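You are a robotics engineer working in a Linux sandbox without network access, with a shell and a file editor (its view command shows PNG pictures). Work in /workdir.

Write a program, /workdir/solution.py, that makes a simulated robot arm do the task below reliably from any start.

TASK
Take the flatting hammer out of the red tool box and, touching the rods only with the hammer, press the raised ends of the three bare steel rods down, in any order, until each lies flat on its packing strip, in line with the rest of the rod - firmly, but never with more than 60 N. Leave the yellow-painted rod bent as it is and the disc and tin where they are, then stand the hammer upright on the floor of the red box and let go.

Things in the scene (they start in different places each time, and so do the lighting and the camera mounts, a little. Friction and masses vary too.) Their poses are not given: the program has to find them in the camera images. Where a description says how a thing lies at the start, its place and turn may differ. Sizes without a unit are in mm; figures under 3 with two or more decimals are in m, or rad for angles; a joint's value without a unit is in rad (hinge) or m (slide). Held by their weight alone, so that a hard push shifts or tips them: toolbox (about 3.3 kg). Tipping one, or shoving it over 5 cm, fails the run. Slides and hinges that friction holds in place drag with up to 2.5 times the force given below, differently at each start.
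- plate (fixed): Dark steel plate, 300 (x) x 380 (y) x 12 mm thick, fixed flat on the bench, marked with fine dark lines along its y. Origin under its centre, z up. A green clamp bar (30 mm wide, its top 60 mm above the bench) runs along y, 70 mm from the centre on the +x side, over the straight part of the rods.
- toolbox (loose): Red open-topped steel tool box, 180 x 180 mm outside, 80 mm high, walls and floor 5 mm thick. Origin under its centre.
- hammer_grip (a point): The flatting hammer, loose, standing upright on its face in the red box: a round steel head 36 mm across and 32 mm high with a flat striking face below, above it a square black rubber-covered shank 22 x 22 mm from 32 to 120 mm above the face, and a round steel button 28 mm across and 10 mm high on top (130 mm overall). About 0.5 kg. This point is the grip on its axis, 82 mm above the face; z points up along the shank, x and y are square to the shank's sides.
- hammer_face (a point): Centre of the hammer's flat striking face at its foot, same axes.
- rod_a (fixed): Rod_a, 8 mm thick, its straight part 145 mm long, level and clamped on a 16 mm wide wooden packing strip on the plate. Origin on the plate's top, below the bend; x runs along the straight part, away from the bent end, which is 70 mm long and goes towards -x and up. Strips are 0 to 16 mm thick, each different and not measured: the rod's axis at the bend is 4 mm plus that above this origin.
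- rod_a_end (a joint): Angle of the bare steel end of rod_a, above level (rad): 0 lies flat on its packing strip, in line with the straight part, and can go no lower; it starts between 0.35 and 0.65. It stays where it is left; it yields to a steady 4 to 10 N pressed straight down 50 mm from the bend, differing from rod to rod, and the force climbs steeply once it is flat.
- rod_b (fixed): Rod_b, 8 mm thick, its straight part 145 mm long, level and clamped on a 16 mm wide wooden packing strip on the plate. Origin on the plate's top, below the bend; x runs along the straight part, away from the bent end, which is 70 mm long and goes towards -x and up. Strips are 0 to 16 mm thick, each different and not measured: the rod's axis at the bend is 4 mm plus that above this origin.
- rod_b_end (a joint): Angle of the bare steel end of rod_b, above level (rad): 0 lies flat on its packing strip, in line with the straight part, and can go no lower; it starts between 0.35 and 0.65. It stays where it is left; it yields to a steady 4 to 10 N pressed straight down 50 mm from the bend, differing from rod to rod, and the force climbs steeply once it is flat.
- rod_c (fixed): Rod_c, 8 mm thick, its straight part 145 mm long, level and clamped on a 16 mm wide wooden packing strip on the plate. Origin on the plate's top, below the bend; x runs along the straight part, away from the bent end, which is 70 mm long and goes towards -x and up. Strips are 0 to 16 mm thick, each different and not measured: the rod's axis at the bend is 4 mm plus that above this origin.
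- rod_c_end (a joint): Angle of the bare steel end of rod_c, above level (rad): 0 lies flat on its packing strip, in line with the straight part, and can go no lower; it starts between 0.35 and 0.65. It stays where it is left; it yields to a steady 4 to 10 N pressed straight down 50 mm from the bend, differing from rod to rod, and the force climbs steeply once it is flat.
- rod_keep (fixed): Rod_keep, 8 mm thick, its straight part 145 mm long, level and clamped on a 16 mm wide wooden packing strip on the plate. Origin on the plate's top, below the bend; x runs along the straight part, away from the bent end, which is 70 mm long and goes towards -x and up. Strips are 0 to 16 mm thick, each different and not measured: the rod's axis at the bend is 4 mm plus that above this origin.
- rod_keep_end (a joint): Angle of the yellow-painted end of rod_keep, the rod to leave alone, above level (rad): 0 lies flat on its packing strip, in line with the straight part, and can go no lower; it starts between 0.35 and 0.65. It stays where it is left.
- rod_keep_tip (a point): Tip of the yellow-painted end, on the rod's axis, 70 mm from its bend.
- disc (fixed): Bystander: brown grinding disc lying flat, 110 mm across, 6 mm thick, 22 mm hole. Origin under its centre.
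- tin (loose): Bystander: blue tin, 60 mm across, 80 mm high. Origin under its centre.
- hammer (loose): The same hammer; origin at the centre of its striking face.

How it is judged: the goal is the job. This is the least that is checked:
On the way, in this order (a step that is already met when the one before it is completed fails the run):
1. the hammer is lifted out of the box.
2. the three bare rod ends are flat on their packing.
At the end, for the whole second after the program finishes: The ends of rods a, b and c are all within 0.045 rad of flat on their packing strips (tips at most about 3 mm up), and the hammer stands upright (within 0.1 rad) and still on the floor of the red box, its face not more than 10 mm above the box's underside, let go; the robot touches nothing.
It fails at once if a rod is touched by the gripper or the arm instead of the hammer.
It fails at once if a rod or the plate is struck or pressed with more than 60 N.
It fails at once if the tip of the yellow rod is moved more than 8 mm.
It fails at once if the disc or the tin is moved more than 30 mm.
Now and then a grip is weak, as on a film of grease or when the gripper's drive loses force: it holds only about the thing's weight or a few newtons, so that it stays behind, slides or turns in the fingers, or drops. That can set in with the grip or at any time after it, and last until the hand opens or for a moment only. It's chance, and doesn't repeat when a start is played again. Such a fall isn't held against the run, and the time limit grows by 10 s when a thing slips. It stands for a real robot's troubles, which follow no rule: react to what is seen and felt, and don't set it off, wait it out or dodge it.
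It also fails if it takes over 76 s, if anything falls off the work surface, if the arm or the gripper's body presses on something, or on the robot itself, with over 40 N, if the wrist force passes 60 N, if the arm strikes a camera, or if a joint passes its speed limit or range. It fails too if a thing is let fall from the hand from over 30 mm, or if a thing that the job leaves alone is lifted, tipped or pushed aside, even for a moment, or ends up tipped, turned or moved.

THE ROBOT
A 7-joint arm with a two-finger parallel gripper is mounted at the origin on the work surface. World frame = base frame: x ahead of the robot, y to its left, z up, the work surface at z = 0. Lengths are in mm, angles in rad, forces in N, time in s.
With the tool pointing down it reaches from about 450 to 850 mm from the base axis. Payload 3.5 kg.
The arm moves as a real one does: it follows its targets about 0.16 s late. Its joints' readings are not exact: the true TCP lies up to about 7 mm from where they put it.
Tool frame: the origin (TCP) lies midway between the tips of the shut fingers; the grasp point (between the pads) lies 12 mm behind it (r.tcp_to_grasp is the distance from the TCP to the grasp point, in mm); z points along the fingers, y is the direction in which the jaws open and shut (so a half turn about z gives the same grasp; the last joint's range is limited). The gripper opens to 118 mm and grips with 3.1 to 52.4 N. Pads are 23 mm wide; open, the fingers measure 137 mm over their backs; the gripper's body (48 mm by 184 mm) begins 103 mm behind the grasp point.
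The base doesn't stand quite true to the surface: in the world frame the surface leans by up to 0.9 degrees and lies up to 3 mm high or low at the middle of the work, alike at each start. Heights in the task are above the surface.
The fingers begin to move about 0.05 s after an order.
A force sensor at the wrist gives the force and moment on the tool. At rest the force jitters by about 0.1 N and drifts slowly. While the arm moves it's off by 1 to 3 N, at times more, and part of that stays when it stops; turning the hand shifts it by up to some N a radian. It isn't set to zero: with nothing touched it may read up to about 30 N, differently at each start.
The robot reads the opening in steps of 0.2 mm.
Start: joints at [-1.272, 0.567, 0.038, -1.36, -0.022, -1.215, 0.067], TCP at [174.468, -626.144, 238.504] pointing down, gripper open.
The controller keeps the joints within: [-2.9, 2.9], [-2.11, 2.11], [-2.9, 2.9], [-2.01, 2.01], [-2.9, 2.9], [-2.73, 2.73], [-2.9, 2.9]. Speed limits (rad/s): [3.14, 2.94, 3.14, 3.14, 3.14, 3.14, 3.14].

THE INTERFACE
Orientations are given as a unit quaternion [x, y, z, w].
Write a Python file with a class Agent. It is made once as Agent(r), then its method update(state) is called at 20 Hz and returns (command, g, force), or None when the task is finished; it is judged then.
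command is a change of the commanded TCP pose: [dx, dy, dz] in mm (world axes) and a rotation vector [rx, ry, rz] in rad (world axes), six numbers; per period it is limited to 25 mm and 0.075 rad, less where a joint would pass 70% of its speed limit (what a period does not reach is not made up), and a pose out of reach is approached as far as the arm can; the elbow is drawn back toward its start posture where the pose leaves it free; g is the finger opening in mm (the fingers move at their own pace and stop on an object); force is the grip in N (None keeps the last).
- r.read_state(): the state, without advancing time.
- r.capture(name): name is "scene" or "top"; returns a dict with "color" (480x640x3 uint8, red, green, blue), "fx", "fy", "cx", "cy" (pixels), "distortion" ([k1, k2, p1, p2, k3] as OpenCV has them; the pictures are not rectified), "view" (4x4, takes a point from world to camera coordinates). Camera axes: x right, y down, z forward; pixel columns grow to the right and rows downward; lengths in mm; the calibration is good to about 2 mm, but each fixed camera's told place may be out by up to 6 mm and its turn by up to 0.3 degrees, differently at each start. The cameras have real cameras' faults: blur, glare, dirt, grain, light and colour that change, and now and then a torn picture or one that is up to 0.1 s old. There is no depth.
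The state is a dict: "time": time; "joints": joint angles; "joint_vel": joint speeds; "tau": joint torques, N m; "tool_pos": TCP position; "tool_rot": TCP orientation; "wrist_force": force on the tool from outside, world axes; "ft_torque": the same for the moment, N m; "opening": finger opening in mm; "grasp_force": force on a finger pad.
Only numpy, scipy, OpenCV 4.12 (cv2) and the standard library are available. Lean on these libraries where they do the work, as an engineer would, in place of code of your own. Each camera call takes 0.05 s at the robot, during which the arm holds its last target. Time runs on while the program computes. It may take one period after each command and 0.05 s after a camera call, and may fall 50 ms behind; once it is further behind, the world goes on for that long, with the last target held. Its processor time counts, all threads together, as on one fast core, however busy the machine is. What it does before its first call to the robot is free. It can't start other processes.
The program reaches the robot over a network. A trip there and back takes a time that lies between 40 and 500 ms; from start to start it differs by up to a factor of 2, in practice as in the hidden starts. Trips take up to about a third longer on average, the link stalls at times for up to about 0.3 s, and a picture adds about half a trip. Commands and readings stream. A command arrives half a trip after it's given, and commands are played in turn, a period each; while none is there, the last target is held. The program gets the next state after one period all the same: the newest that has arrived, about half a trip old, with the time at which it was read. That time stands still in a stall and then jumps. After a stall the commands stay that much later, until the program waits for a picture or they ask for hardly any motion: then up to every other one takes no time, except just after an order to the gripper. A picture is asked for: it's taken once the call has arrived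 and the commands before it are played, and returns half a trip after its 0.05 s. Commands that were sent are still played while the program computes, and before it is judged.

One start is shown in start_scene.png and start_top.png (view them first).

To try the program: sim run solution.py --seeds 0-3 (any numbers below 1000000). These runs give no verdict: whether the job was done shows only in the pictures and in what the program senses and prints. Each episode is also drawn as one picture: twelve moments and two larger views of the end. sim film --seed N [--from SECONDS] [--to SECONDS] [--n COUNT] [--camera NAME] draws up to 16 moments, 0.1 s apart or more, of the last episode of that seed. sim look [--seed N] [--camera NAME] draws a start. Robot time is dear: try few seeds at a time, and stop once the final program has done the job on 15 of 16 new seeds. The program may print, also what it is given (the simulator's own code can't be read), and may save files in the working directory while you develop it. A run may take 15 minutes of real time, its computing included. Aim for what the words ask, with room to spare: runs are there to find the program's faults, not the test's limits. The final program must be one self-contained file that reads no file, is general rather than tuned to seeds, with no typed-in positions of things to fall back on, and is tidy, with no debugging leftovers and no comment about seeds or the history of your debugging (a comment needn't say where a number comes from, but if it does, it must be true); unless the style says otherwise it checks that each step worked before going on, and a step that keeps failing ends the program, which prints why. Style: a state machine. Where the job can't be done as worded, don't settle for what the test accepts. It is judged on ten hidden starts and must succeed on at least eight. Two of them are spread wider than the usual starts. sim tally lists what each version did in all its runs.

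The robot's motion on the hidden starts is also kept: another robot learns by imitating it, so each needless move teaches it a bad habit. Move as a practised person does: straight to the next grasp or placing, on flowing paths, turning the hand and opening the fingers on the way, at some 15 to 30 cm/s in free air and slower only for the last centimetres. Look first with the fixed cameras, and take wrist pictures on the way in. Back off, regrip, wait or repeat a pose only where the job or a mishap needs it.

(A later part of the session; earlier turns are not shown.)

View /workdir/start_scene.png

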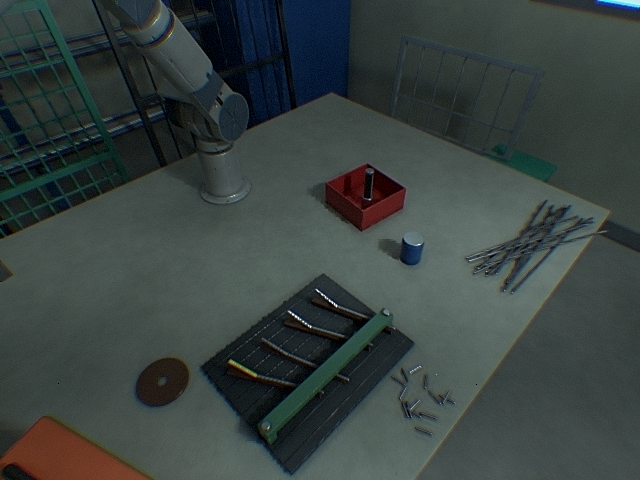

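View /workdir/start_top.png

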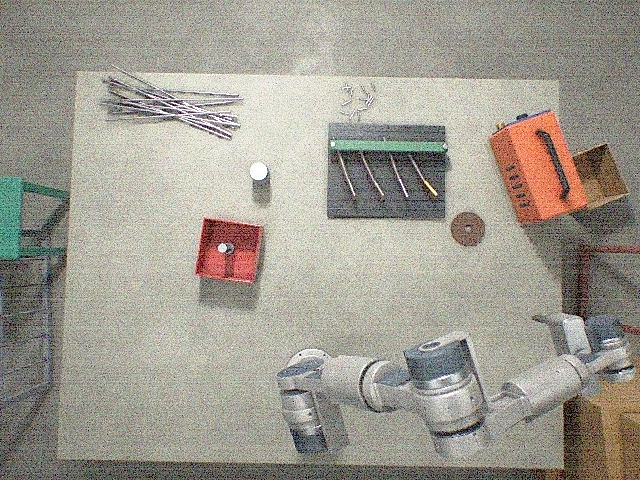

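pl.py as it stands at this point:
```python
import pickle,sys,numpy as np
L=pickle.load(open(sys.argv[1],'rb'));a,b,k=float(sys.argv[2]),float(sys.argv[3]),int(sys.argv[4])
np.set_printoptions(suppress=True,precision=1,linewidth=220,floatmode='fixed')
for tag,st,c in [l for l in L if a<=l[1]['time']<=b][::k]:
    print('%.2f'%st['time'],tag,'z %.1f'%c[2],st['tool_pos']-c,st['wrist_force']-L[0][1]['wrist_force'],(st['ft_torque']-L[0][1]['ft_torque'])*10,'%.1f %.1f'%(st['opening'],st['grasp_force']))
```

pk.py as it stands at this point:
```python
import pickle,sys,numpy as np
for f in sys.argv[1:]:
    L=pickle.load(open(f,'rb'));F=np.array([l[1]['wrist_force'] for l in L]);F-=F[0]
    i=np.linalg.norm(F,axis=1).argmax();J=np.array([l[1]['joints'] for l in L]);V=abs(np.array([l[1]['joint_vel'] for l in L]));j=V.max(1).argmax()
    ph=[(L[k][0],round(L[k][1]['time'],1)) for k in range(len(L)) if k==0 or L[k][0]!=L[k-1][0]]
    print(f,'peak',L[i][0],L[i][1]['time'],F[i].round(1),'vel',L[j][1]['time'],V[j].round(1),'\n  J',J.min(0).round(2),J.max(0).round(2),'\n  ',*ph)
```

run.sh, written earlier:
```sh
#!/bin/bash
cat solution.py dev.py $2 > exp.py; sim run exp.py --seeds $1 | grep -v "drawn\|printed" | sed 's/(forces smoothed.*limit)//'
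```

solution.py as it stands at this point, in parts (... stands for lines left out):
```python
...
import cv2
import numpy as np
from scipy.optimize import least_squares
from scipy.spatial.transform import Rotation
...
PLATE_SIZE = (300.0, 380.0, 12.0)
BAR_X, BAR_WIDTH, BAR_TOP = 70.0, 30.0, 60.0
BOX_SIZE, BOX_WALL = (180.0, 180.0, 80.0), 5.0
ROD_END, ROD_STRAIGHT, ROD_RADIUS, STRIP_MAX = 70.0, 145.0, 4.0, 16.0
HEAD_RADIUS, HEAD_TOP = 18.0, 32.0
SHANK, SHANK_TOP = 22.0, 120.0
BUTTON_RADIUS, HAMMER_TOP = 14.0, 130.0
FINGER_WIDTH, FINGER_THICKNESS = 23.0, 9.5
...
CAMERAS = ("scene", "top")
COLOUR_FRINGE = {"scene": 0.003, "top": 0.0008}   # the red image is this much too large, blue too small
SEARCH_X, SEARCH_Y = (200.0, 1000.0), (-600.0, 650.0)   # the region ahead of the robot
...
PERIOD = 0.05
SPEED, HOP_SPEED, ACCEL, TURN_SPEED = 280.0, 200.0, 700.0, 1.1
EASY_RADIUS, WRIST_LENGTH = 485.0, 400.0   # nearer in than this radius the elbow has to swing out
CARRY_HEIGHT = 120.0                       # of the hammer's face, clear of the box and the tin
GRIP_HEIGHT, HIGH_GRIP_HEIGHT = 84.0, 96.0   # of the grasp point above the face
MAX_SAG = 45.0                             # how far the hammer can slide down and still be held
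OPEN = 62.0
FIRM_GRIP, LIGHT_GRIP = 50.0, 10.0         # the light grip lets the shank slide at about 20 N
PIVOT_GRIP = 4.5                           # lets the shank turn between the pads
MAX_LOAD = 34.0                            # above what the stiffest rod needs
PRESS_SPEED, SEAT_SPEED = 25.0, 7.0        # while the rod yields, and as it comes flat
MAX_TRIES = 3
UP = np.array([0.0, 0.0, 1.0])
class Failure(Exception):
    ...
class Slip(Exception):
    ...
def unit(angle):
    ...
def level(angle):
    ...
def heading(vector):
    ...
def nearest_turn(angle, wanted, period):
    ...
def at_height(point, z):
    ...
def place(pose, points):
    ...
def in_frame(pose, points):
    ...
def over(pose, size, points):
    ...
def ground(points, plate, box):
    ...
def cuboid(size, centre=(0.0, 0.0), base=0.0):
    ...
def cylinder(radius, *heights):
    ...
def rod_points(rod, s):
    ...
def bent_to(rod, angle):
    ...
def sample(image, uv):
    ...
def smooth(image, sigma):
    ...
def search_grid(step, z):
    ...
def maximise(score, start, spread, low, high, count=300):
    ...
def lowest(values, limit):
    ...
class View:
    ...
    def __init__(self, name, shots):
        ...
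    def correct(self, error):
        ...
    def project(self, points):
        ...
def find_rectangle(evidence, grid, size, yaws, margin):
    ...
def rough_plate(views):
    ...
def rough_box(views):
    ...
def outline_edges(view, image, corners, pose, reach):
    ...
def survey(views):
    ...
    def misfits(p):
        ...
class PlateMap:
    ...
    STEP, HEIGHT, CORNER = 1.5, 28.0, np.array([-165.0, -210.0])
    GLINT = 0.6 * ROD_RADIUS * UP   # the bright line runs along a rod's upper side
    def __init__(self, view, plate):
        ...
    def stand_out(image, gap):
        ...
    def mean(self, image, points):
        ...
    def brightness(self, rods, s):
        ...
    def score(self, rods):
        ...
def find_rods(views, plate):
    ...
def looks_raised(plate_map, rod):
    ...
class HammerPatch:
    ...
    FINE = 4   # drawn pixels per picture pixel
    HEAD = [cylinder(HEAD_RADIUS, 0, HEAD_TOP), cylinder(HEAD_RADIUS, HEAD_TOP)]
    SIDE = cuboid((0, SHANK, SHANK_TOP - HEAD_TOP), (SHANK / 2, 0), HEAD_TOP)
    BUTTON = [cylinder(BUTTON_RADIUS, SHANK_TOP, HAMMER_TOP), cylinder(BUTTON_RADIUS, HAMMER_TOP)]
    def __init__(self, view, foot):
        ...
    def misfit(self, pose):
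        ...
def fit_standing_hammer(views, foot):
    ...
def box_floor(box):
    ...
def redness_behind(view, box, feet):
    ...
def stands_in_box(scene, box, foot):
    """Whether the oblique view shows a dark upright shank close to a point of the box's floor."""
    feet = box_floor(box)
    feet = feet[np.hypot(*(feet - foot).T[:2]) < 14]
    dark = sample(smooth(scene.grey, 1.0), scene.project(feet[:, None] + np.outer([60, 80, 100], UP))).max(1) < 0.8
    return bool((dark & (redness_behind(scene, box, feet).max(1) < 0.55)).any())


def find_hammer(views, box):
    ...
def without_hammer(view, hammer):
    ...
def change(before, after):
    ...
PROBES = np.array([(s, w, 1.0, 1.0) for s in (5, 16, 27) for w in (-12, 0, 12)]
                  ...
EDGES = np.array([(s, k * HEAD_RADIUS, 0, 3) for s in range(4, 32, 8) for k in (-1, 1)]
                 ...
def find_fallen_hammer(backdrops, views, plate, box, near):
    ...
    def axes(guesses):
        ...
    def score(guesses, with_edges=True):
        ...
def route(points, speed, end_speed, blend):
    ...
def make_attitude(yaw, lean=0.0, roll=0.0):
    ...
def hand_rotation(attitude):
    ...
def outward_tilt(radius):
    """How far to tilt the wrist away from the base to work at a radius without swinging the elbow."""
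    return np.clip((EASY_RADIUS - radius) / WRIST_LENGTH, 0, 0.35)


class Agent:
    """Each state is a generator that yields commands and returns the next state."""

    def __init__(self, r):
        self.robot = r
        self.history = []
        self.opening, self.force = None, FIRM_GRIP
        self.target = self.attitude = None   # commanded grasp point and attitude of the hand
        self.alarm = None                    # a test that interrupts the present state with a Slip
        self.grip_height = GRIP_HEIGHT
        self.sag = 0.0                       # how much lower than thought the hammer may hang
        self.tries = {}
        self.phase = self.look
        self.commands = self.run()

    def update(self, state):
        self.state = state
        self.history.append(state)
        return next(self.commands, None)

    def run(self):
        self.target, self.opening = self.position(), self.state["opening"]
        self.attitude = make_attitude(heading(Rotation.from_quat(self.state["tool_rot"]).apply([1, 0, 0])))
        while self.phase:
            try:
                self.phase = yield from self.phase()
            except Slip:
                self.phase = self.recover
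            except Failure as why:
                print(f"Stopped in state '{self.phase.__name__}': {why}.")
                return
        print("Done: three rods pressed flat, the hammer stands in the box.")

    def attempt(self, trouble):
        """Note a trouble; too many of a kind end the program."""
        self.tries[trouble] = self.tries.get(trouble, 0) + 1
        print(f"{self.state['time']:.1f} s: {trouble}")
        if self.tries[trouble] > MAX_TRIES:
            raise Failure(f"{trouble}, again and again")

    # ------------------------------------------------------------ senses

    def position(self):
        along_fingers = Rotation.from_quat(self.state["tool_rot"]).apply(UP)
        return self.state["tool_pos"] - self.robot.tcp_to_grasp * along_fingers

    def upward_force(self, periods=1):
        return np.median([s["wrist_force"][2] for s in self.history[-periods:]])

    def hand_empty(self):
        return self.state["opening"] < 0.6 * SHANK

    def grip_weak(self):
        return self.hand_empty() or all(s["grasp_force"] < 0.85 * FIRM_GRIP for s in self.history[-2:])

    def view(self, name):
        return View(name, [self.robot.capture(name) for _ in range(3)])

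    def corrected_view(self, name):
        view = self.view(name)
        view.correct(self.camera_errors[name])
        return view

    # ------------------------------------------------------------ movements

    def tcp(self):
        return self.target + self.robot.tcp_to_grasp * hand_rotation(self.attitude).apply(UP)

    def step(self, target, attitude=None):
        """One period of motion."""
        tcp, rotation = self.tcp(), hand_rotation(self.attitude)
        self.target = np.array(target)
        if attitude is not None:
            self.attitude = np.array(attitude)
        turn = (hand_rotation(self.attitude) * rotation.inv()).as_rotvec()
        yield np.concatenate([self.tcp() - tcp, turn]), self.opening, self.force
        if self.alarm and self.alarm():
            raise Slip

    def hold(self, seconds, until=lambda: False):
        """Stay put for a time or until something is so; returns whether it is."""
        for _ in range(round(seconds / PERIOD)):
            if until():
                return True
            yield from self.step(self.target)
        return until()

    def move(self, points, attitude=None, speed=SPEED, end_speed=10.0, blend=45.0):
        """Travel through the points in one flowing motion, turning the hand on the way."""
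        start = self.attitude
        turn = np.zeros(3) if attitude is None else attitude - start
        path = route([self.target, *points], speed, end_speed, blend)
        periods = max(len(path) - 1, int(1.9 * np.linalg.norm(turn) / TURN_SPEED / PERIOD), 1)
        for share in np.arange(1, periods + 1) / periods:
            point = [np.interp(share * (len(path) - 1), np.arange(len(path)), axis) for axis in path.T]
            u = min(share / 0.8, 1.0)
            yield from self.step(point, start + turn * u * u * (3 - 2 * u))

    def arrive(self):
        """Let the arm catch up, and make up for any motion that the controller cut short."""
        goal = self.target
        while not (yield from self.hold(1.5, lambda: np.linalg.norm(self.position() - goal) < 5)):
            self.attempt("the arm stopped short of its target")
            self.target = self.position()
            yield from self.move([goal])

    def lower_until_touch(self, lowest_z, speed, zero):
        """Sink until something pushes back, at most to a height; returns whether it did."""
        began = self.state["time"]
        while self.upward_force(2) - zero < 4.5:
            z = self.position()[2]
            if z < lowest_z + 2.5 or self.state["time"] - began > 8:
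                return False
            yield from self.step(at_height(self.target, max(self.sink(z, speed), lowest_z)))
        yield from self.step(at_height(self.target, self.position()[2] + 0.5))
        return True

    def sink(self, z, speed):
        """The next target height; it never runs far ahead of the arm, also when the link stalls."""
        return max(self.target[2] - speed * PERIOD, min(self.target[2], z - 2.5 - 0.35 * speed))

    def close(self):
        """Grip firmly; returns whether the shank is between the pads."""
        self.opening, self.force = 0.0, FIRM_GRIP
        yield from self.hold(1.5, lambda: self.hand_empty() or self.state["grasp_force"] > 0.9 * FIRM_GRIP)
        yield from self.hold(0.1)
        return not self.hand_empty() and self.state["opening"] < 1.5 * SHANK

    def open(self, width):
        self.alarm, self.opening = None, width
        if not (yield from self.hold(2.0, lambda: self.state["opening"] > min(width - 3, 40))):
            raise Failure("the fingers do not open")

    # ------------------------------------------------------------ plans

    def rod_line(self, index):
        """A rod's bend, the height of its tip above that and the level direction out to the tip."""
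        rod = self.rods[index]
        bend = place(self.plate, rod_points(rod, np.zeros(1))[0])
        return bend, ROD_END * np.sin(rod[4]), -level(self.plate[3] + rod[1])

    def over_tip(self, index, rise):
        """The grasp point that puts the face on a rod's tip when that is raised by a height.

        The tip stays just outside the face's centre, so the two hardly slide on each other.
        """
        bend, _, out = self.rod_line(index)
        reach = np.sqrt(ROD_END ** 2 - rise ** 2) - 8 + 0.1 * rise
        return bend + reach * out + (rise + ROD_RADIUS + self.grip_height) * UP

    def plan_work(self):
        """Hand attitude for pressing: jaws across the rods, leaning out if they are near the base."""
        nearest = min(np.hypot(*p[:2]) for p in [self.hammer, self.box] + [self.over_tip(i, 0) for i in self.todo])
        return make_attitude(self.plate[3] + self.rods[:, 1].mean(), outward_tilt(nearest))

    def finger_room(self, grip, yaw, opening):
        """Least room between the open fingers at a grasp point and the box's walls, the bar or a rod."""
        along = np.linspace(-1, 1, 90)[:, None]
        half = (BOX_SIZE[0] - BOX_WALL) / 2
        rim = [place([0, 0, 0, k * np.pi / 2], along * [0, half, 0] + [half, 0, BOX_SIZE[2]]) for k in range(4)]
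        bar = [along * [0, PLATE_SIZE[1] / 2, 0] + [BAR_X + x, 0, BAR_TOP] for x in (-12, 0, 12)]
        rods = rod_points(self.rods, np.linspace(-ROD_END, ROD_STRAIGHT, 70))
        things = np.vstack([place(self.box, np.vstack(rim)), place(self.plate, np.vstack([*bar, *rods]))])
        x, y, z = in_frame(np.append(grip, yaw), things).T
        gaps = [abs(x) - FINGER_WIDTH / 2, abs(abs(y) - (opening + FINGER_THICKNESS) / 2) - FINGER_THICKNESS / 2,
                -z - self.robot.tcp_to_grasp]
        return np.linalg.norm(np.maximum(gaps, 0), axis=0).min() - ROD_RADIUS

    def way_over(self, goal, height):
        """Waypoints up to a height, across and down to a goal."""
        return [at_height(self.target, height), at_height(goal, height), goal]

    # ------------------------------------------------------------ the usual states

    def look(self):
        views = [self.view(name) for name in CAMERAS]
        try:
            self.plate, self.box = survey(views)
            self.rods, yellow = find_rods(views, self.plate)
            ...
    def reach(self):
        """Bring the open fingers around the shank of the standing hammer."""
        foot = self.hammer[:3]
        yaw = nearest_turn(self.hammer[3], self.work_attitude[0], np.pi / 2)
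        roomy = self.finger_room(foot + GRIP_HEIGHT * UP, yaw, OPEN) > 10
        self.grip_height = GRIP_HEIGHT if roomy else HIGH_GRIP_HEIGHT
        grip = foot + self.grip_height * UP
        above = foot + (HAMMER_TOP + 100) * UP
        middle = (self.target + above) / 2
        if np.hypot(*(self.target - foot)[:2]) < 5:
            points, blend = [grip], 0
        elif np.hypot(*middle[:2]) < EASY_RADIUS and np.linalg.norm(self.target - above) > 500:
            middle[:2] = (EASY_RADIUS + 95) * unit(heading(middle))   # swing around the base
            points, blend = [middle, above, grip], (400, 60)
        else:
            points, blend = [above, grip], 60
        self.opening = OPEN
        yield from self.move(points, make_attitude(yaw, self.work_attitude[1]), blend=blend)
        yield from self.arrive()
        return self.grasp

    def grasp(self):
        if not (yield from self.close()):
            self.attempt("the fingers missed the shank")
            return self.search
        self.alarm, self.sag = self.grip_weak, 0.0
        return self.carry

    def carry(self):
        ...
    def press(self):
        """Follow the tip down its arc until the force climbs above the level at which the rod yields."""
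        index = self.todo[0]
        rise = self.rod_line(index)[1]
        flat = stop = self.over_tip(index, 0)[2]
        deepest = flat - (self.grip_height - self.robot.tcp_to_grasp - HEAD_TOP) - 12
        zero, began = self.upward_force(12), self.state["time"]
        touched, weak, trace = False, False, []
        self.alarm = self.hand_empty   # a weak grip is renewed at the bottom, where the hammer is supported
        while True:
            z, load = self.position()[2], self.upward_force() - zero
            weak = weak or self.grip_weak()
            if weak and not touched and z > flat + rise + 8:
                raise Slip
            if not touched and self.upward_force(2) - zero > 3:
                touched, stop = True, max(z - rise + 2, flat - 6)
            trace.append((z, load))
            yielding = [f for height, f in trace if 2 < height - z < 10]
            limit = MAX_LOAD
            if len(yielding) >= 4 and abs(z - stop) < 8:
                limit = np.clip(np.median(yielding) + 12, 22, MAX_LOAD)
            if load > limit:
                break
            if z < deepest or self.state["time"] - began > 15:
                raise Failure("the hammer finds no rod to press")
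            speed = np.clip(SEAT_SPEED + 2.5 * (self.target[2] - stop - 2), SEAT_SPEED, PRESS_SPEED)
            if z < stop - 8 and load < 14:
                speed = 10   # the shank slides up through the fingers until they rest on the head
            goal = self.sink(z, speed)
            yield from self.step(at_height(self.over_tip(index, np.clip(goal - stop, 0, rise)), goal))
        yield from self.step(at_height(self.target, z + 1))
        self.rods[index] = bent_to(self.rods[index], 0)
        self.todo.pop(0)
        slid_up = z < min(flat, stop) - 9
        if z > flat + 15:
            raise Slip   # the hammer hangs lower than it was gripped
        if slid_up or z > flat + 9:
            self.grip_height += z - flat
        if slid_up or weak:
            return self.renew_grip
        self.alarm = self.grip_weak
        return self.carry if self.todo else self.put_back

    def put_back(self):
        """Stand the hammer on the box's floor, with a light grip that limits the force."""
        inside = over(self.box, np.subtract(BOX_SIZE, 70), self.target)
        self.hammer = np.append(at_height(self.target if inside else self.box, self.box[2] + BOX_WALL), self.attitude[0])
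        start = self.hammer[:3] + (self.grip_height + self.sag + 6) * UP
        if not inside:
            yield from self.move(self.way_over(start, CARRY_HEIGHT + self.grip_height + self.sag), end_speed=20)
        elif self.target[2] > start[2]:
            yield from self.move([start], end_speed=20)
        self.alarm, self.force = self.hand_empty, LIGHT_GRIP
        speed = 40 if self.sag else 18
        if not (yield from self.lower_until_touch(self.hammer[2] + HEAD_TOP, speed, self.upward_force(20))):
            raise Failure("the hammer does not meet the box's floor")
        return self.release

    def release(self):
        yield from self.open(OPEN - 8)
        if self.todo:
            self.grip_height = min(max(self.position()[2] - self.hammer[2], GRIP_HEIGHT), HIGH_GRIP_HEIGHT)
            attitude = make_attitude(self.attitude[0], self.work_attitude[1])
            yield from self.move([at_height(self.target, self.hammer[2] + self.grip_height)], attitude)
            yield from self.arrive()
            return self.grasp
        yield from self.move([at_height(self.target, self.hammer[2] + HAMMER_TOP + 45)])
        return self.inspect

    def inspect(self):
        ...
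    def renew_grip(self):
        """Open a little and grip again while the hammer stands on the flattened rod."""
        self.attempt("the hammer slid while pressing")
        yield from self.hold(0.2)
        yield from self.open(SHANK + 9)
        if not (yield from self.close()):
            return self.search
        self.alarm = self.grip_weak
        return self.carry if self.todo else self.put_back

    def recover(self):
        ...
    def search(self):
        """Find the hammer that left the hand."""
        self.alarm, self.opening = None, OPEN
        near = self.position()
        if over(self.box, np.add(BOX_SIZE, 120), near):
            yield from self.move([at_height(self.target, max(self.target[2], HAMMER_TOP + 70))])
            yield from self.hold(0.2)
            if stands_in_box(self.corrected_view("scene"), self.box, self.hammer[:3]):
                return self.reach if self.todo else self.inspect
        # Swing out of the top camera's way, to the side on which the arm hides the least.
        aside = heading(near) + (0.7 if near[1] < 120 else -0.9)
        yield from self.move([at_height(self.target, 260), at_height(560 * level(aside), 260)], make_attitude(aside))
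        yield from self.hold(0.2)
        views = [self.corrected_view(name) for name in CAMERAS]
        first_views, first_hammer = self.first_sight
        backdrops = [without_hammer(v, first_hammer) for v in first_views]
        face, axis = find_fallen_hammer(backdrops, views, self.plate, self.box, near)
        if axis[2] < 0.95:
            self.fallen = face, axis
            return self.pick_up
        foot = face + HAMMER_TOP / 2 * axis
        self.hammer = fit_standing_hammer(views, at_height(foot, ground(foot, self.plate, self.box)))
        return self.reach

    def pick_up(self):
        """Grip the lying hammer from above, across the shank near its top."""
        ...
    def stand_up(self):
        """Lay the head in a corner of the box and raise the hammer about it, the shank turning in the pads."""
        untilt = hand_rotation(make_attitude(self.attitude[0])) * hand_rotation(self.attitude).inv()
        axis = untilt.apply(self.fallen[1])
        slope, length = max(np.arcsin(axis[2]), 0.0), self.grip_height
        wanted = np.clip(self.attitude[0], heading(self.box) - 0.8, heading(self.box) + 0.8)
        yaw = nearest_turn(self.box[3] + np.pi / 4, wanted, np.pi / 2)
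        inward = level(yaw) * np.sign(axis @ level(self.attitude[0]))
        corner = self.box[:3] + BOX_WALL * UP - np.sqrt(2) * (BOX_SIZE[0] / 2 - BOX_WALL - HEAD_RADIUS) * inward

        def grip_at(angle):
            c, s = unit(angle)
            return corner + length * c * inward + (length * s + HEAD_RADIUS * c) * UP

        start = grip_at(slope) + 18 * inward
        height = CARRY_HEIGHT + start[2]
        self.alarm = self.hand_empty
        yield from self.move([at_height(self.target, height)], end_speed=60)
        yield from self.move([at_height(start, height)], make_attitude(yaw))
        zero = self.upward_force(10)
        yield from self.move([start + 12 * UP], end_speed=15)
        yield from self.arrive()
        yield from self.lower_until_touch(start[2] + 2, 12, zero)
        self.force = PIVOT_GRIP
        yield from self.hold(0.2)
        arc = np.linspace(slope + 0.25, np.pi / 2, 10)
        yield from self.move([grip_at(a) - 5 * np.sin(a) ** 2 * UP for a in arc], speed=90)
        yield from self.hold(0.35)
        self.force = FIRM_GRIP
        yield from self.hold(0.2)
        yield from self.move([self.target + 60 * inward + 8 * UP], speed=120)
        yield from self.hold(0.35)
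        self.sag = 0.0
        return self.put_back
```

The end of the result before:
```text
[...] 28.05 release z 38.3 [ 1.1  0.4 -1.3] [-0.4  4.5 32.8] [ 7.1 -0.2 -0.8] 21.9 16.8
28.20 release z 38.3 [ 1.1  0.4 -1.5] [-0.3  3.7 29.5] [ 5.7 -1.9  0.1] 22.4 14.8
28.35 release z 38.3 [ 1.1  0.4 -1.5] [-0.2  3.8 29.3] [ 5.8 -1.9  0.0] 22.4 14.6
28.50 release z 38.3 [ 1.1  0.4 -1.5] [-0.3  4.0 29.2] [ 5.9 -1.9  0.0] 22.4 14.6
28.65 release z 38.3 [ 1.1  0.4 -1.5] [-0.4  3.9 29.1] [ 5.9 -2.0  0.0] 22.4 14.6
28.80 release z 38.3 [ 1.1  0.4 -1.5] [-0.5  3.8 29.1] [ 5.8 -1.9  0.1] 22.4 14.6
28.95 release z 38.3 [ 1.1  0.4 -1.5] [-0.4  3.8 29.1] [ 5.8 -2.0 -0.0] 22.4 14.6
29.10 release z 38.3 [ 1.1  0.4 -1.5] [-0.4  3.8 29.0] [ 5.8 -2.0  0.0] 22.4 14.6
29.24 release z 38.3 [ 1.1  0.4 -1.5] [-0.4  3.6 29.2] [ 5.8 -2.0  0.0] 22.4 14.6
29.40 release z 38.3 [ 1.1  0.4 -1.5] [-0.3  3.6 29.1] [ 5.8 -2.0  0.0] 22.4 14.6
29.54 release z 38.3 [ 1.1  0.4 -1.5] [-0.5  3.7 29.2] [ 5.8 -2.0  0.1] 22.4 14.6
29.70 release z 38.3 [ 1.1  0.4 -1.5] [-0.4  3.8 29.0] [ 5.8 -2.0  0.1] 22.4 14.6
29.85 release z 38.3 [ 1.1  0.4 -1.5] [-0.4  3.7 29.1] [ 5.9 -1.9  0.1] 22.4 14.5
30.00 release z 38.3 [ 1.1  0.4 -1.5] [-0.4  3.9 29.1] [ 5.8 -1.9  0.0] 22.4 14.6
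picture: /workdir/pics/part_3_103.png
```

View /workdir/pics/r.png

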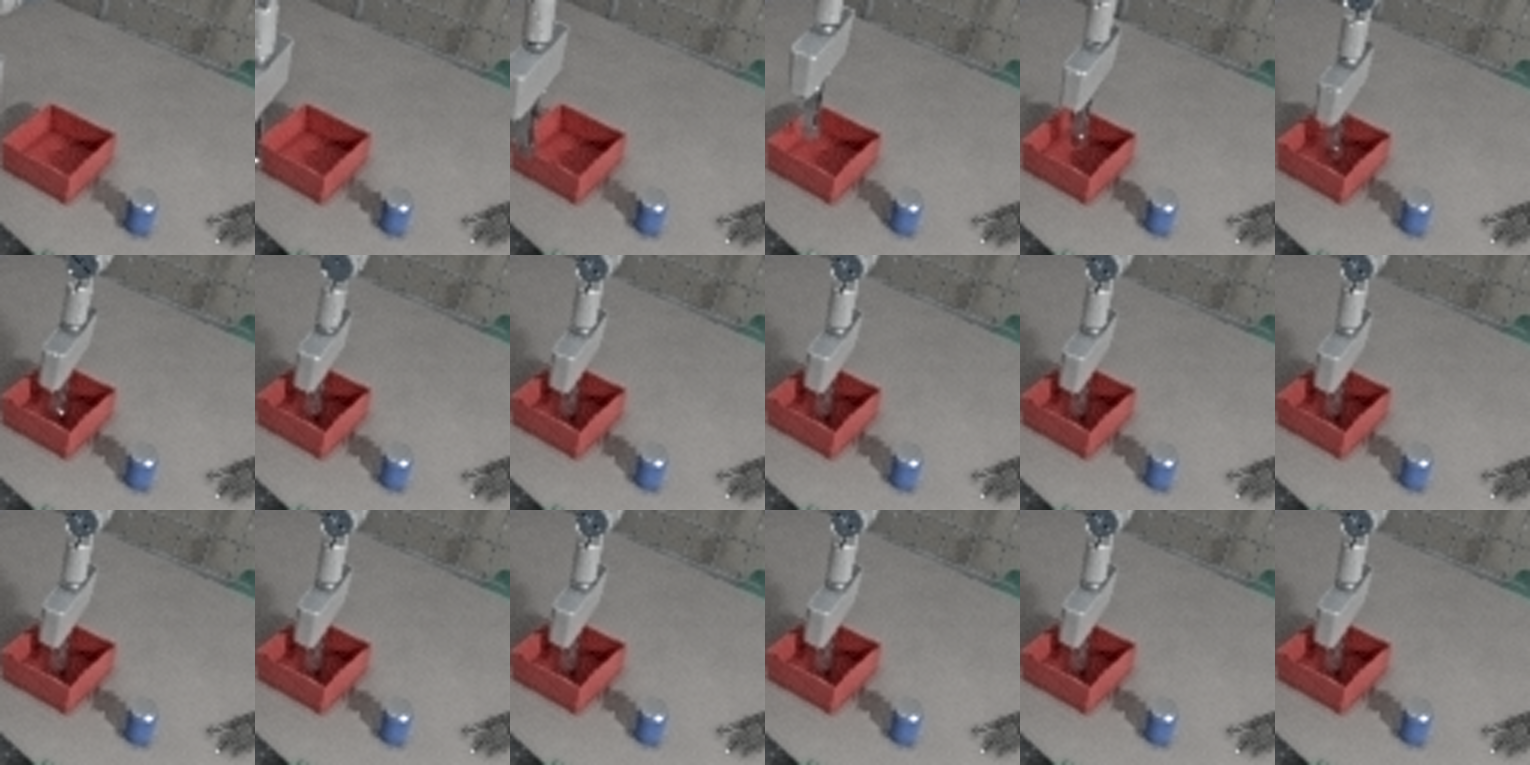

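```bash
cd /workdir; python3 - <<'E'
s=open('solution.py').read()
def rep(a,b,n=1):
    global s
    assert s.count(a)>=1,a
    s=s.replace(a,b)
rep('''        self.alarm, self.opening = None, width
''','''        self.alarm, self.opening, self.force = None, width, FIRM_GRIP
''')
a=s.index('    def put_back');b=s.index('    def release')
s=s[:a]+'''    def put_back(self):
        """Stand the hammer on the box's floor, with a light grip that limits the force."""
        inside = over(self.box, np.subtract(BOX_SIZE, 70), self.target)
        foot = at_height(self.target if inside else self.box, self.box[2] + BOX_WALL)
        self.hammer = np.append(foot, self.attitude[0])
        near_floor = foot[2] + self.grip_height + 6
        start = at_height(foot, near_floor + self.sag)
        if not inside:
            yield from self.move(self.way_over(start, CARRY_HEIGHT + self.grip_height + self.sag), end_speed=20)
        elif self.target[2] > start[2]:
            yield from self.move([start], end_speed=20)
        self.alarm, self.force = self.hand_empty, LIGHT_GRIP
        zero = self.upward_force(20)
        if self.sag and (yield from self.lower_until_touch(near_floor, 35, zero)):
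            return self.release
        can_slide = self.grip_height > HEAD_TOP + 30
        if not (yield from self.lower_until_touch(foot[2] + HEAD_TOP, 18 if can_slide else SEAT_SPEED, zero)):
            raise Failure("the hammer does not meet the box's floor")
        return self.release

'''+s[b:]
rep('''        yield from self.open(OPEN - 8)
''','''        yield from self.open(OPEN - 8)
        self.sag = 0.0
''')
rep('''        self.alarm, self.sag = self.grip_weak, 0.0
        return self.carry
''','''        self.sag = 0.0
        return self.go_on()
''')
rep('''        self.alarm = self.grip_weak
        return self.carry if self.todo else self.put_back
''','''        return self.go_on()
''')
rep('''    # ------------------------------------------------------------ the usual states
''','''    def go_on(self):
        """The next state with the hammer firmly in hand."""
        self.alarm = self.grip_weak
        return self.carry if self.todo else self.put_back

    # ------------------------------------------------------------ the usual states
''')
rep('''        yield from self.hold(0.2)
        yield from self.open(SHANK + 9)
''','''        yield from self.move([self.target + 2.5 * UP])
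        yield from self.hold(0.4)
        yield from self.open(SHANK + 9)
''')
rep('''        self.sag = 0.0
        return self.put_back
''','''        self.sag = 0.0
        return self.put_back
''')
rep("redness_behind(scene, box, feet).max(1)","redness_behind(scene, box, feet)[:, 1:].max(1)")
rep('''        above = foot + (HAMMER_TOP + 100) * UP
''','''        above = at_height(foot, np.clip(self.target[2], HAMMER_TOP + 70, HAMMER_TOP + 105))
''')
rep('''self.plate, self.box)))
        return self.reach
''','''self.plate, self.box)))
        if not self.todo and over(self.box, BOX_SIZE, foot):
            return self.inspect
        return self.reach
''')
open('solution.py','w').write(s)
E
for m in "0 100" "1 103" "0 108" "1 109"; do set -- $m; (cat f_weak.py; echo "MODE=$1") > ff.py; echo MODE $1; ./run.sh $2 ff.py; done; ./run.sh 32-35 f_drop.py
```

```text
MODE 0
seed 100: ran (34.25 s, 0.42 s of it while the program computed)
  peaks : {'wrist_N': 36.77, 'joint_speed': 0.17}
    fault at 19.0
    26.2 s: the hammer slid while pressing
    Done: three rods pressed flat, the hammer stands in the box.
    logs/p34525.pkl reach 0.0 grasp 6.5 carry 7.1 press 9.3 carry 12.3 press 13.4 carry 16.2 press 17.7 renew_grip 26.2 put_back 27.4 release 31.0 inspect 32.2 end 32.4
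    lean 0.00 j3 0.39 j4 1.77 j7 0.78 grip 36
1 run
MODE 1
seed 103: ran (54.31 s, 0.75 s of it while the program computed)
  peaks : {'wrist_N': 38.73, 'joint_speed': 0.48}
    fault at 15.2
    21.1 s: the hammer slid while pressing
    22.1 s: the hammer left the hand
    Done: three rods pressed flat, the hammer stands in the box.
    logs/p34362.pkl reach 0.0 grasp 5.8 carry 6.5 press 8.6 carry 12.4 press 13.5 renew_grip 21.1 carry 22.0 recover 22.0 search 22.1 pick_up 24.7 stand_up 30.6 put_back 39.1 release 39.6 grasp 40.6 carry 41.1 press 43.8 put_back 47.3 release 51.2 inspect 52.3 end 52.4
    lean 0.07 j3 1.02 j4 2.00 j7 1.39 grip 96
1 run
MODE 0
seed 108: ran (32.97 s, 0.41 s of it while the program computed)
  peaks : {'wrist_N': 37.88, 'joint_speed': 0.19}
    fault at 13.8
    20.8 s: the hammer slid while pressing
    Done: three rods pressed flat, the hammer stands in the box.
    logs/p32509.pkl reach 0.0 grasp 6.3 carry 6.8 press 9.2 carry 12.3 press 13.3 renew_grip 20.8 carry 21.9 press 22.9 put_back 26.1 release 29.7 inspect 31.0 end 31.1
    lean 0.03 j3 0.40 j4 1.97 j7 0.71 grip 38
1 run
MODE 1
seed 109: ran (35.68 s, 0.41 s of it while the program computed)
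  peaks : {'wrist_N': 35.9, 'joint_speed': 0.21}
    fault at 19.6
    25.7 s: the hammer slid while pressing
    27.0 s: the grip gave way
    Done: three rods pressed flat, the hammer stands in the box.
    logs/p33713.pkl reach 0.0 grasp 6.3 carry 7.0 press 8.9 carry 12.2 press 13.2 carry 16.6 press 18.1 renew_grip 25.7 put_back 26.6 recover 26.6 put_back 27.0 release 32.5 inspect 33.7 end 33.8
    lean 0.00 j3 0.34 j4 1.99 j7 0.58 grip 42
1 run
seed 32: ran (65.47 s, 1.09 s of it while the program computed)
  peaks : {'wrist_N': 31.19, 'joint_speed': 0.34}
    10.1 s: the grip gave way
    10.3 s: the hammer left the hand
    fallen [[427.11, 114.25, 26.02], [0.42, -0.91, 0.02]]
    21.1 s: the fingers missed the shank
    fallen [[430.55, 107.46, 32.32], [0.43, -0.9, 0.04]]
    Done: three rods pressed flat, the hammer stands in the box.
    logs/p35225.pkl reach 0.0 grasp 7.0 carry 7.7 recover 9.8 put_back 10.1 search 10.3 pick_up 12.4 search 21.1 pick_up 24.6 stand_up 32.0 put_back 40.6 release 41.6 grasp 42.8 carry 43.3 press 46.6 carry 49.9 press 51.0 carry 53.8 press 54.8 put_back 57.4 release 62.2 inspect 63.4 end 63.5
    lean 0.00 j3 0.43 j4 2.00 j7 1.74 grip 96
seed 33: ran (49.36 s, 0.8 s of it while the program computed)
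  peaks : {'wrist_N': 40.78, 'joint_speed': 0.41}
    8.9 s: the grip gave way
    8.9 s: the hammer left the hand
    fallen [[485.9, 17.8, 20.8], [-0.77, 0.63, 0.02]]
    Done: three rods pressed flat, the hammer stands in the box.
    logs/p35761.pkl reach 0.0 grasp 6.3 carry 6.9 recover 8.6 put_back 8.9 search 8.9 pick_up 11.2 stand_up 17.7 put_back 25.4 release 26.2 grasp 26.6 carry 27.1 press 29.4 carry 33.2 press 34.3 carry 37.6 press 38.6 put_back 42.3 release 46.1 inspect 47.2 end 47.3
    lean 0.00 j3 0.39 j4 1.99 j7 1.13 grip 96
seed 34: ran (51.38 s, 0.76 s of it while the program computed)
  peaks : {'wrist_N': 47.95, 'joint_speed': 0.19}
    9.4 s: the hammer left the hand
    fallen [[484.98, 218.72, 21.37], [-0.63, -0.77, -0.09]]
    Done: three rods pressed flat, the hammer stands in the box.
    logs/p38364.pkl reach 0.0 grasp 6.8 carry 7.5 recover 9.1 search 9.4 pick_up 11.9 stand_up 18.8 put_back 26.8 release 27.5 grasp 28.3 carry 28.7 press 31.7 carry 35.0 press 36.0 carry 39.4 press 40.4 put_back 43.7 release 48.3 inspect 49.4 end 49.5
    lean 0.00 j3 0.43 j4 2.00 j7 0.91 grip 96
seed 35: ran (48.42 s, 0.78 s of it while the program computed)
  peaks : {'wrist_N': 40.28, 'joint_speed': 0.35}
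    8.2 s: the grip gave way
    8.2 s: the hammer left the hand
    fallen [[425.01, 20.08, 22.54], [-0.27, -0.96, -0.04]]
    Done: three rods pressed flat, the hammer stands in the box.
    logs/p36091.pkl reach 0.0 grasp 6.0 carry 6.5 recover 7.9 put_back 8.2 search 8.2 pick_up 10.4 stand_up 16.7 put_back 24.9 release 25.6 grasp 26.3 carry 26.7 press 29.6 carry 33.7 press 34.6 carry 37.8 press 38.8 put_back 41.6 release 45.5 inspect 46.5 end 46.6
    lean 0.09 j3 0.65 j4 2.00 j7 1.73 grip 96
4 run
```

```bash
cd /workdir; python3 pl.py logs/p34362.pkl 20.8 22.4 2 | cut -c1-110; echo; python3 pl.py logs/p35225.pkl 17.4 21.2 5 | cut -c1-110;  python3 pk.py logs/p38364.pkl logs/p35761.pkl logs/p36091.pkl| grep peak; python3 pl.py logs/p38364.pkl 16.8 18.9 3 | cut -c1-110; python3 pl.py logs/p38364.pkl 25 27.8 3 | cut -c1-110
```

```text
20.84 press z 56.0 [-2.6 -1.4  5.0] [-7.9 -1.2 21.0] [-4.0 17.6  0.1] 21.7 10.1
20.95 press z 55.3 [-3.1 -1.5  4.9] [-9.7 -1.5 26.5] [-5.7 22.6  0.0] 21.7 12.3
21.05 press z 60.7 [-3.6 -1.7 -1.0] [-10.9  -1.8  29.4] [-6.1 25.6  0.1] 21.7 13.7
21.15 renew_grip z 63.2 [-4.0 -1.8 -3.9] [-11.9  -1.8  32.1] [-7.0 28.7  0.1] 21.7 15.1
21.25 renew_grip z 63.2 [-4.5 -2.0 -4.4] [-12.8  -2.7  34.4] [-8.2 32.1  0.2] 21.7 16.4
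21.35 renew_grip z 63.2 [-5.0 -2.1 -4.9] [-15.3  -3.7  35.1] [-9.9 36.7  0.1] 21.7 17.3
21.44 renew_grip z 63.2 [-4.9 -2.1 -4.8] [-14.2  -3.3  32.4] [-9.1 34.2  0.2] 21.7 16.5
21.55 renew_grip z 63.2 [-4.4 -1.9 -3.8] [-7.7 -1.4 17.1] [-4.8 16.3  0.1] 21.7 12.5
21.65 renew_grip z 63.2 [-4.4 -1.8 -3.4] [-6.8 -2.0 14.7] [-5.3 13.4  0.3] 21.7 11.9
21.75 renew_grip z 63.2 [-4.4 -1.8 -3.3] [-4.9 -2.2 13.1] [-5.6  9.3  0.1] 21.7 5.7
21.85 renew_grip z 63.2 [-4.1 -1.4 -3.5] [-0.9  0.4 -0.7] [ 0.0 -4.5 -0.0] 29.7 0.0
21.95 renew_grip z 63.2 [-4.0 -1.4 -3.2] [-0.5  0.1 -0.4] [-0.1 -4.7  0.1] 30.9 0.0
22.04 recover z 64.9 [-3.1 -1.3 -4.0] [-0.6  0.5 -0.6] [ 0.0 -4.5  0.0] 23.2 0.0
22.15 search z 70.2 [-1.4 -0.7 -7.7] [-0.2  0.3 -0.1] [-0.1 -4.8  0.1] 3.9 0.0
22.25 search z 82.4 [ -0.5   0.2 -18.5] [-1.0  0.5 -0.3] [-0.1 -4.8  0.1] 2.4 0.0
22.35 search z 101.7 [  0.1   1.6 -35.1] [-0.9  0.3 -0.9] [ 0.0 -4.6  0.1] 20.4 0.0

17.42 pick_up z 25.3 [ 0.9 -2.1 22.0] [ 0.0 -0.2 -0.2] [ 0.1 -0.5 -0.0] 55.9 0.0
17.68 pick_up z 24.3 [ 0.1 -0.8  4.9] [-0.3 -0.8  0.0] [ 0.0 -0.4 -0.2] 55.9 0.0
17.91 pick_up z 21.3 [ 0.2 -0.4  4.7] [-0.2 -0.0 -0.1] [ 0.1 -0.5 -0.1] 55.9 0.0
18.18 pick_up z 18.3 [ 0.1 -0.2  4.7] [0.0 0.0 0.2] [ 0.0 -0.4  0.0] 55.9 0.0
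18.42 pick_up z 15.3 [-0.0 -0.3  4.8] [-0.2 -0.4 -0.4] [-0.1 -0.5 -0.1] 55.9 0.0
18.68 pick_up z 12.3 [-0.0 -0.3  4.7] [ 0.2 -0.2 -0.0] [-0.1 -0.5 -0.0] 55.9 0.0
18.93 pick_up z 9.3 [-0.0 -0.3  4.7] [-0.0 -0.4  0.0] [ 0.0 -0.4 -0.1] 55.9 0.0
19.18 pick_up z 6.3 [-0.0 -0.3  4.6] [ 0.3 -0.2  0.3] [ 0.1 -0.5 -0.1] 55.9 0.0
19.43 pick_up z 4.9 [-0.0 -0.3  3.1] [0.2 0.1 0.4] [ 0.1 -0.5 -0.1] 55.9 0.0
19.68 pick_up z 4.9 [-0.1 -0.3  0.8] [-0.2 -0.4  0.1] [ 0.1 -0.6 -0.0] 55.9 0.0
19.93 pick_up z 4.9 [-1.4 -0.4  0.5] [-3.5  3.4 12.3] [6.6 8.8 1.2] 42.8 37.3
20.17 pick_up z 4.9 [-1.4 -0.4  0.5] [-3.7  3.3 12.4] [6.6 8.9 1.3] 42.8 37.3
20.43 pick_up z 4.9 [-1.4 -0.4  0.5] [-3.6  3.3 12.5] [6.5 8.7 1.3] 42.8 37.3
20.52 pick_up z 4.9 [-1.4 -0.4  0.5] [-3.7  3.4 12.4] [6.6 8.8 1.2] 42.8 37.3
20.92 pick_up z 4.9 [-1.4 -0.4  0.5] [-3.6  3.4 12.5] [6.6 8.7 1.2] 42.8 37.3
21.18 search z 8.8 [-1.4 -0.4 -3.3] [-3.7  3.4 12.3] [6.6 8.8 1.2] 42.8 37.3
logs/p38364.pkl peak pick_up 18.225 [-3.   6.9 47.8] vel 15.7167 [0.4 0.5 0.6 0.  0.4 0.5 0.4] 
logs/p35761.pkl peak pick_up 17.125 [-0.7  5.2 42.8] vel 28.5333 [0.6 0.  0.1 0.  0.1 0.  1.3] 
logs/p36091.pkl peak pick_up 16.1 [ 2.9  5.4 42.7] vel 18.4667 [1.1 0.1 0.5 0.  0.4 0.2 0.6] 
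16.82 pick_up z 11.4 [ 0.1 -0.2  4.1] [0.5 0.4 0.2] [2.3 2.5 0.6] 55.9 0.0
16.98 pick_up z 9.6 [ 0.0 -0.2  3.9] [0.4 0.5 0.3] [2.3 2.5 0.6] 55.9 0.0
17.12 pick_up z 7.8 [-0.0 -0.3  4.0] [0.4 0.1 0.1] [2.3 2.5 0.5] 55.9 0.0
17.27 pick_up z 6.0 [-0.0 -0.3  4.0] [0.3 0.3 0.4] [2.3 2.4 0.7] 55.9 0.0
17.40 pick_up z 4.2 [ 0.0 -0.3  4.3] [-0.2  0.2 -0.1] [2.3 2.6 0.7] 55.9 0.0
17.57 pick_up z 2.4 [-0.0 -0.3  4.1] [0.3 0.3 0.4] [2.3 2.5 0.7] 55.9 0.0
17.71 pick_up z 0.6 [-0.1 -0.3  4.9] [-0.2 -0.0 -0.3] [2.3 2.5 0.7] 55.9 0.0
17.87 pick_up z -1.2 [ 0.1 -0.2  5.3] [-0.0  0.2  0.1] [2.2 2.5 0.6] 55.9 0.0
18.02 pick_up z 3.1 [ 0.1 -0.3 -0.5] [-1.2  3.3 22.4] [4.0 3.6 0.6] 55.9 11.4
18.17 pick_up z 4.6 [ 0.1 -0.3 -2.3] [-3.4  5.9 47.0] [3.9 7.6 0.1] 55.9 23.5
18.31 pick_up z 4.6 [ 0.0 -0.4 -2.2] [-1.1  6.7 35.8] [8.4 2.5 0.8] 55.9 17.9
18.46 pick_up z 4.6 [ 0.2 -0.5 -2.0] [ 6.6 -1.2 15.3] [ -5.1 -12.8   2.0] 55.2 7.6
18.61 pick_up z 4.6 [-0.3 -1.2 -2.0] [-0.9  2.2  0.2] [4.9 4.5 0.3] 27.1 0.6
18.77 stand_up z 6.3 [-1.1 -1.3 -3.2] [ 0.3  0.5 -2.3] [1.5 1.7 0.4] 21.7 49.3
25.02 stand_up z 92.2 [-11.4 -21.2   3.8] [-1.9 -3.3  7.2] [-5.1  9.5  0.7] 22.6 4.5
25.18 stand_up z 91.9 [ -5.2 -10.8   4.7] [-1.1 -1.7  7.7] [-2.0  7.9  0.6] 22.6 4.5
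25.32 stand_up z 91.9 [ 0.0 -1.2  3.5] [-0.1  0.0  8.7] [1.3 6.7 0.4] 22.4 4.6
25.47 stand_up z 91.9 [1.2 1.1 3.2] [-0.9  0.1  6.4] [1.4 6.6 0.7] 22.4 4.6
25.62 stand_up z 91.9 [1.1 1.4 3.3] [-3.0  1.4  7.4] [ 4.4 13.8  0.6] 21.3 49.6
25.77 stand_up z 92.6 [3.7 5.7 2.6] [-2.3 -0.5 10.2] [-0.4 11.1  0.5] 20.9 49.4
25.92 stand_up z 94.9 [12.6 20.5  0.3] [-2.4 -0.4 12.1] [-0.3 12.1  0.7] 20.9 49.4
26.07 stand_up z 97.3 [18.8 31.5 -2.4] [ 1.0  2.1 11.1] [7.8 1.7 0.3] 20.9 48.7
26.23 stand_up z 99.3 [15.7 30.5 -3.8] [ 0.8  1.1 -0.7] [3.6 2.9 0.2] 20.9 49.0
26.37 stand_up z 99.9 [ 9.1 19.6 -3.4] [-0.4 -0.5 -4.6] [1.4 3.6 0.3] 20.9 49.0
26.52 stand_up z 99.9 [ 2.5  8.0 -1.1] [-0.6 -0.6 -5.1] [1.8 3.7 0.2] 20.9 49.0
26.67 stand_up z 99.9 [0.5 2.0 0.3] [-0.1 -0.5 -4.5] [1.5 3.2 0.3] 20.9 49.0
26.82 put_back z 98.1 [0.0 0.7 1.9] [ 0.4  0.3 -4.8] [1.9 3.3 0.3] 20.9 49.0
26.98 put_back z 95.4 [-0.1  0.2  4.6] [ 0.3 -0.1 -4.6] [1.8 3.2 0.3] 21.7 9.9
27.12 put_back z 92.7 [0.2 0.0 6.5] [ 0.7  0.4 -4.8] [1.9 3.4 0.3] 21.7 9.9
27.27 put_back z 90.0 [0.5 0.1 8.4] [ 0.4  0.0 -4.6] [2.0 3.3 0.3] 21.7 9.9
27.42 put_back z 87.8 [0.8 0.1 8.6] [-0.1 -0.1  1.1] [1.2 4.2 0.3] 21.7 9.9
27.57 release z 96.3 [ 1.6  0.7 -1.0] [-0.9  0.5 20.0] [1.4 8.0 0.3] 21.7 10.1
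27.73 release z 96.3 [ 1.8  0.8 -1.4] [0.8 1.1 1.7] [2.4 3.1 0.3] 30.3 0.0
```

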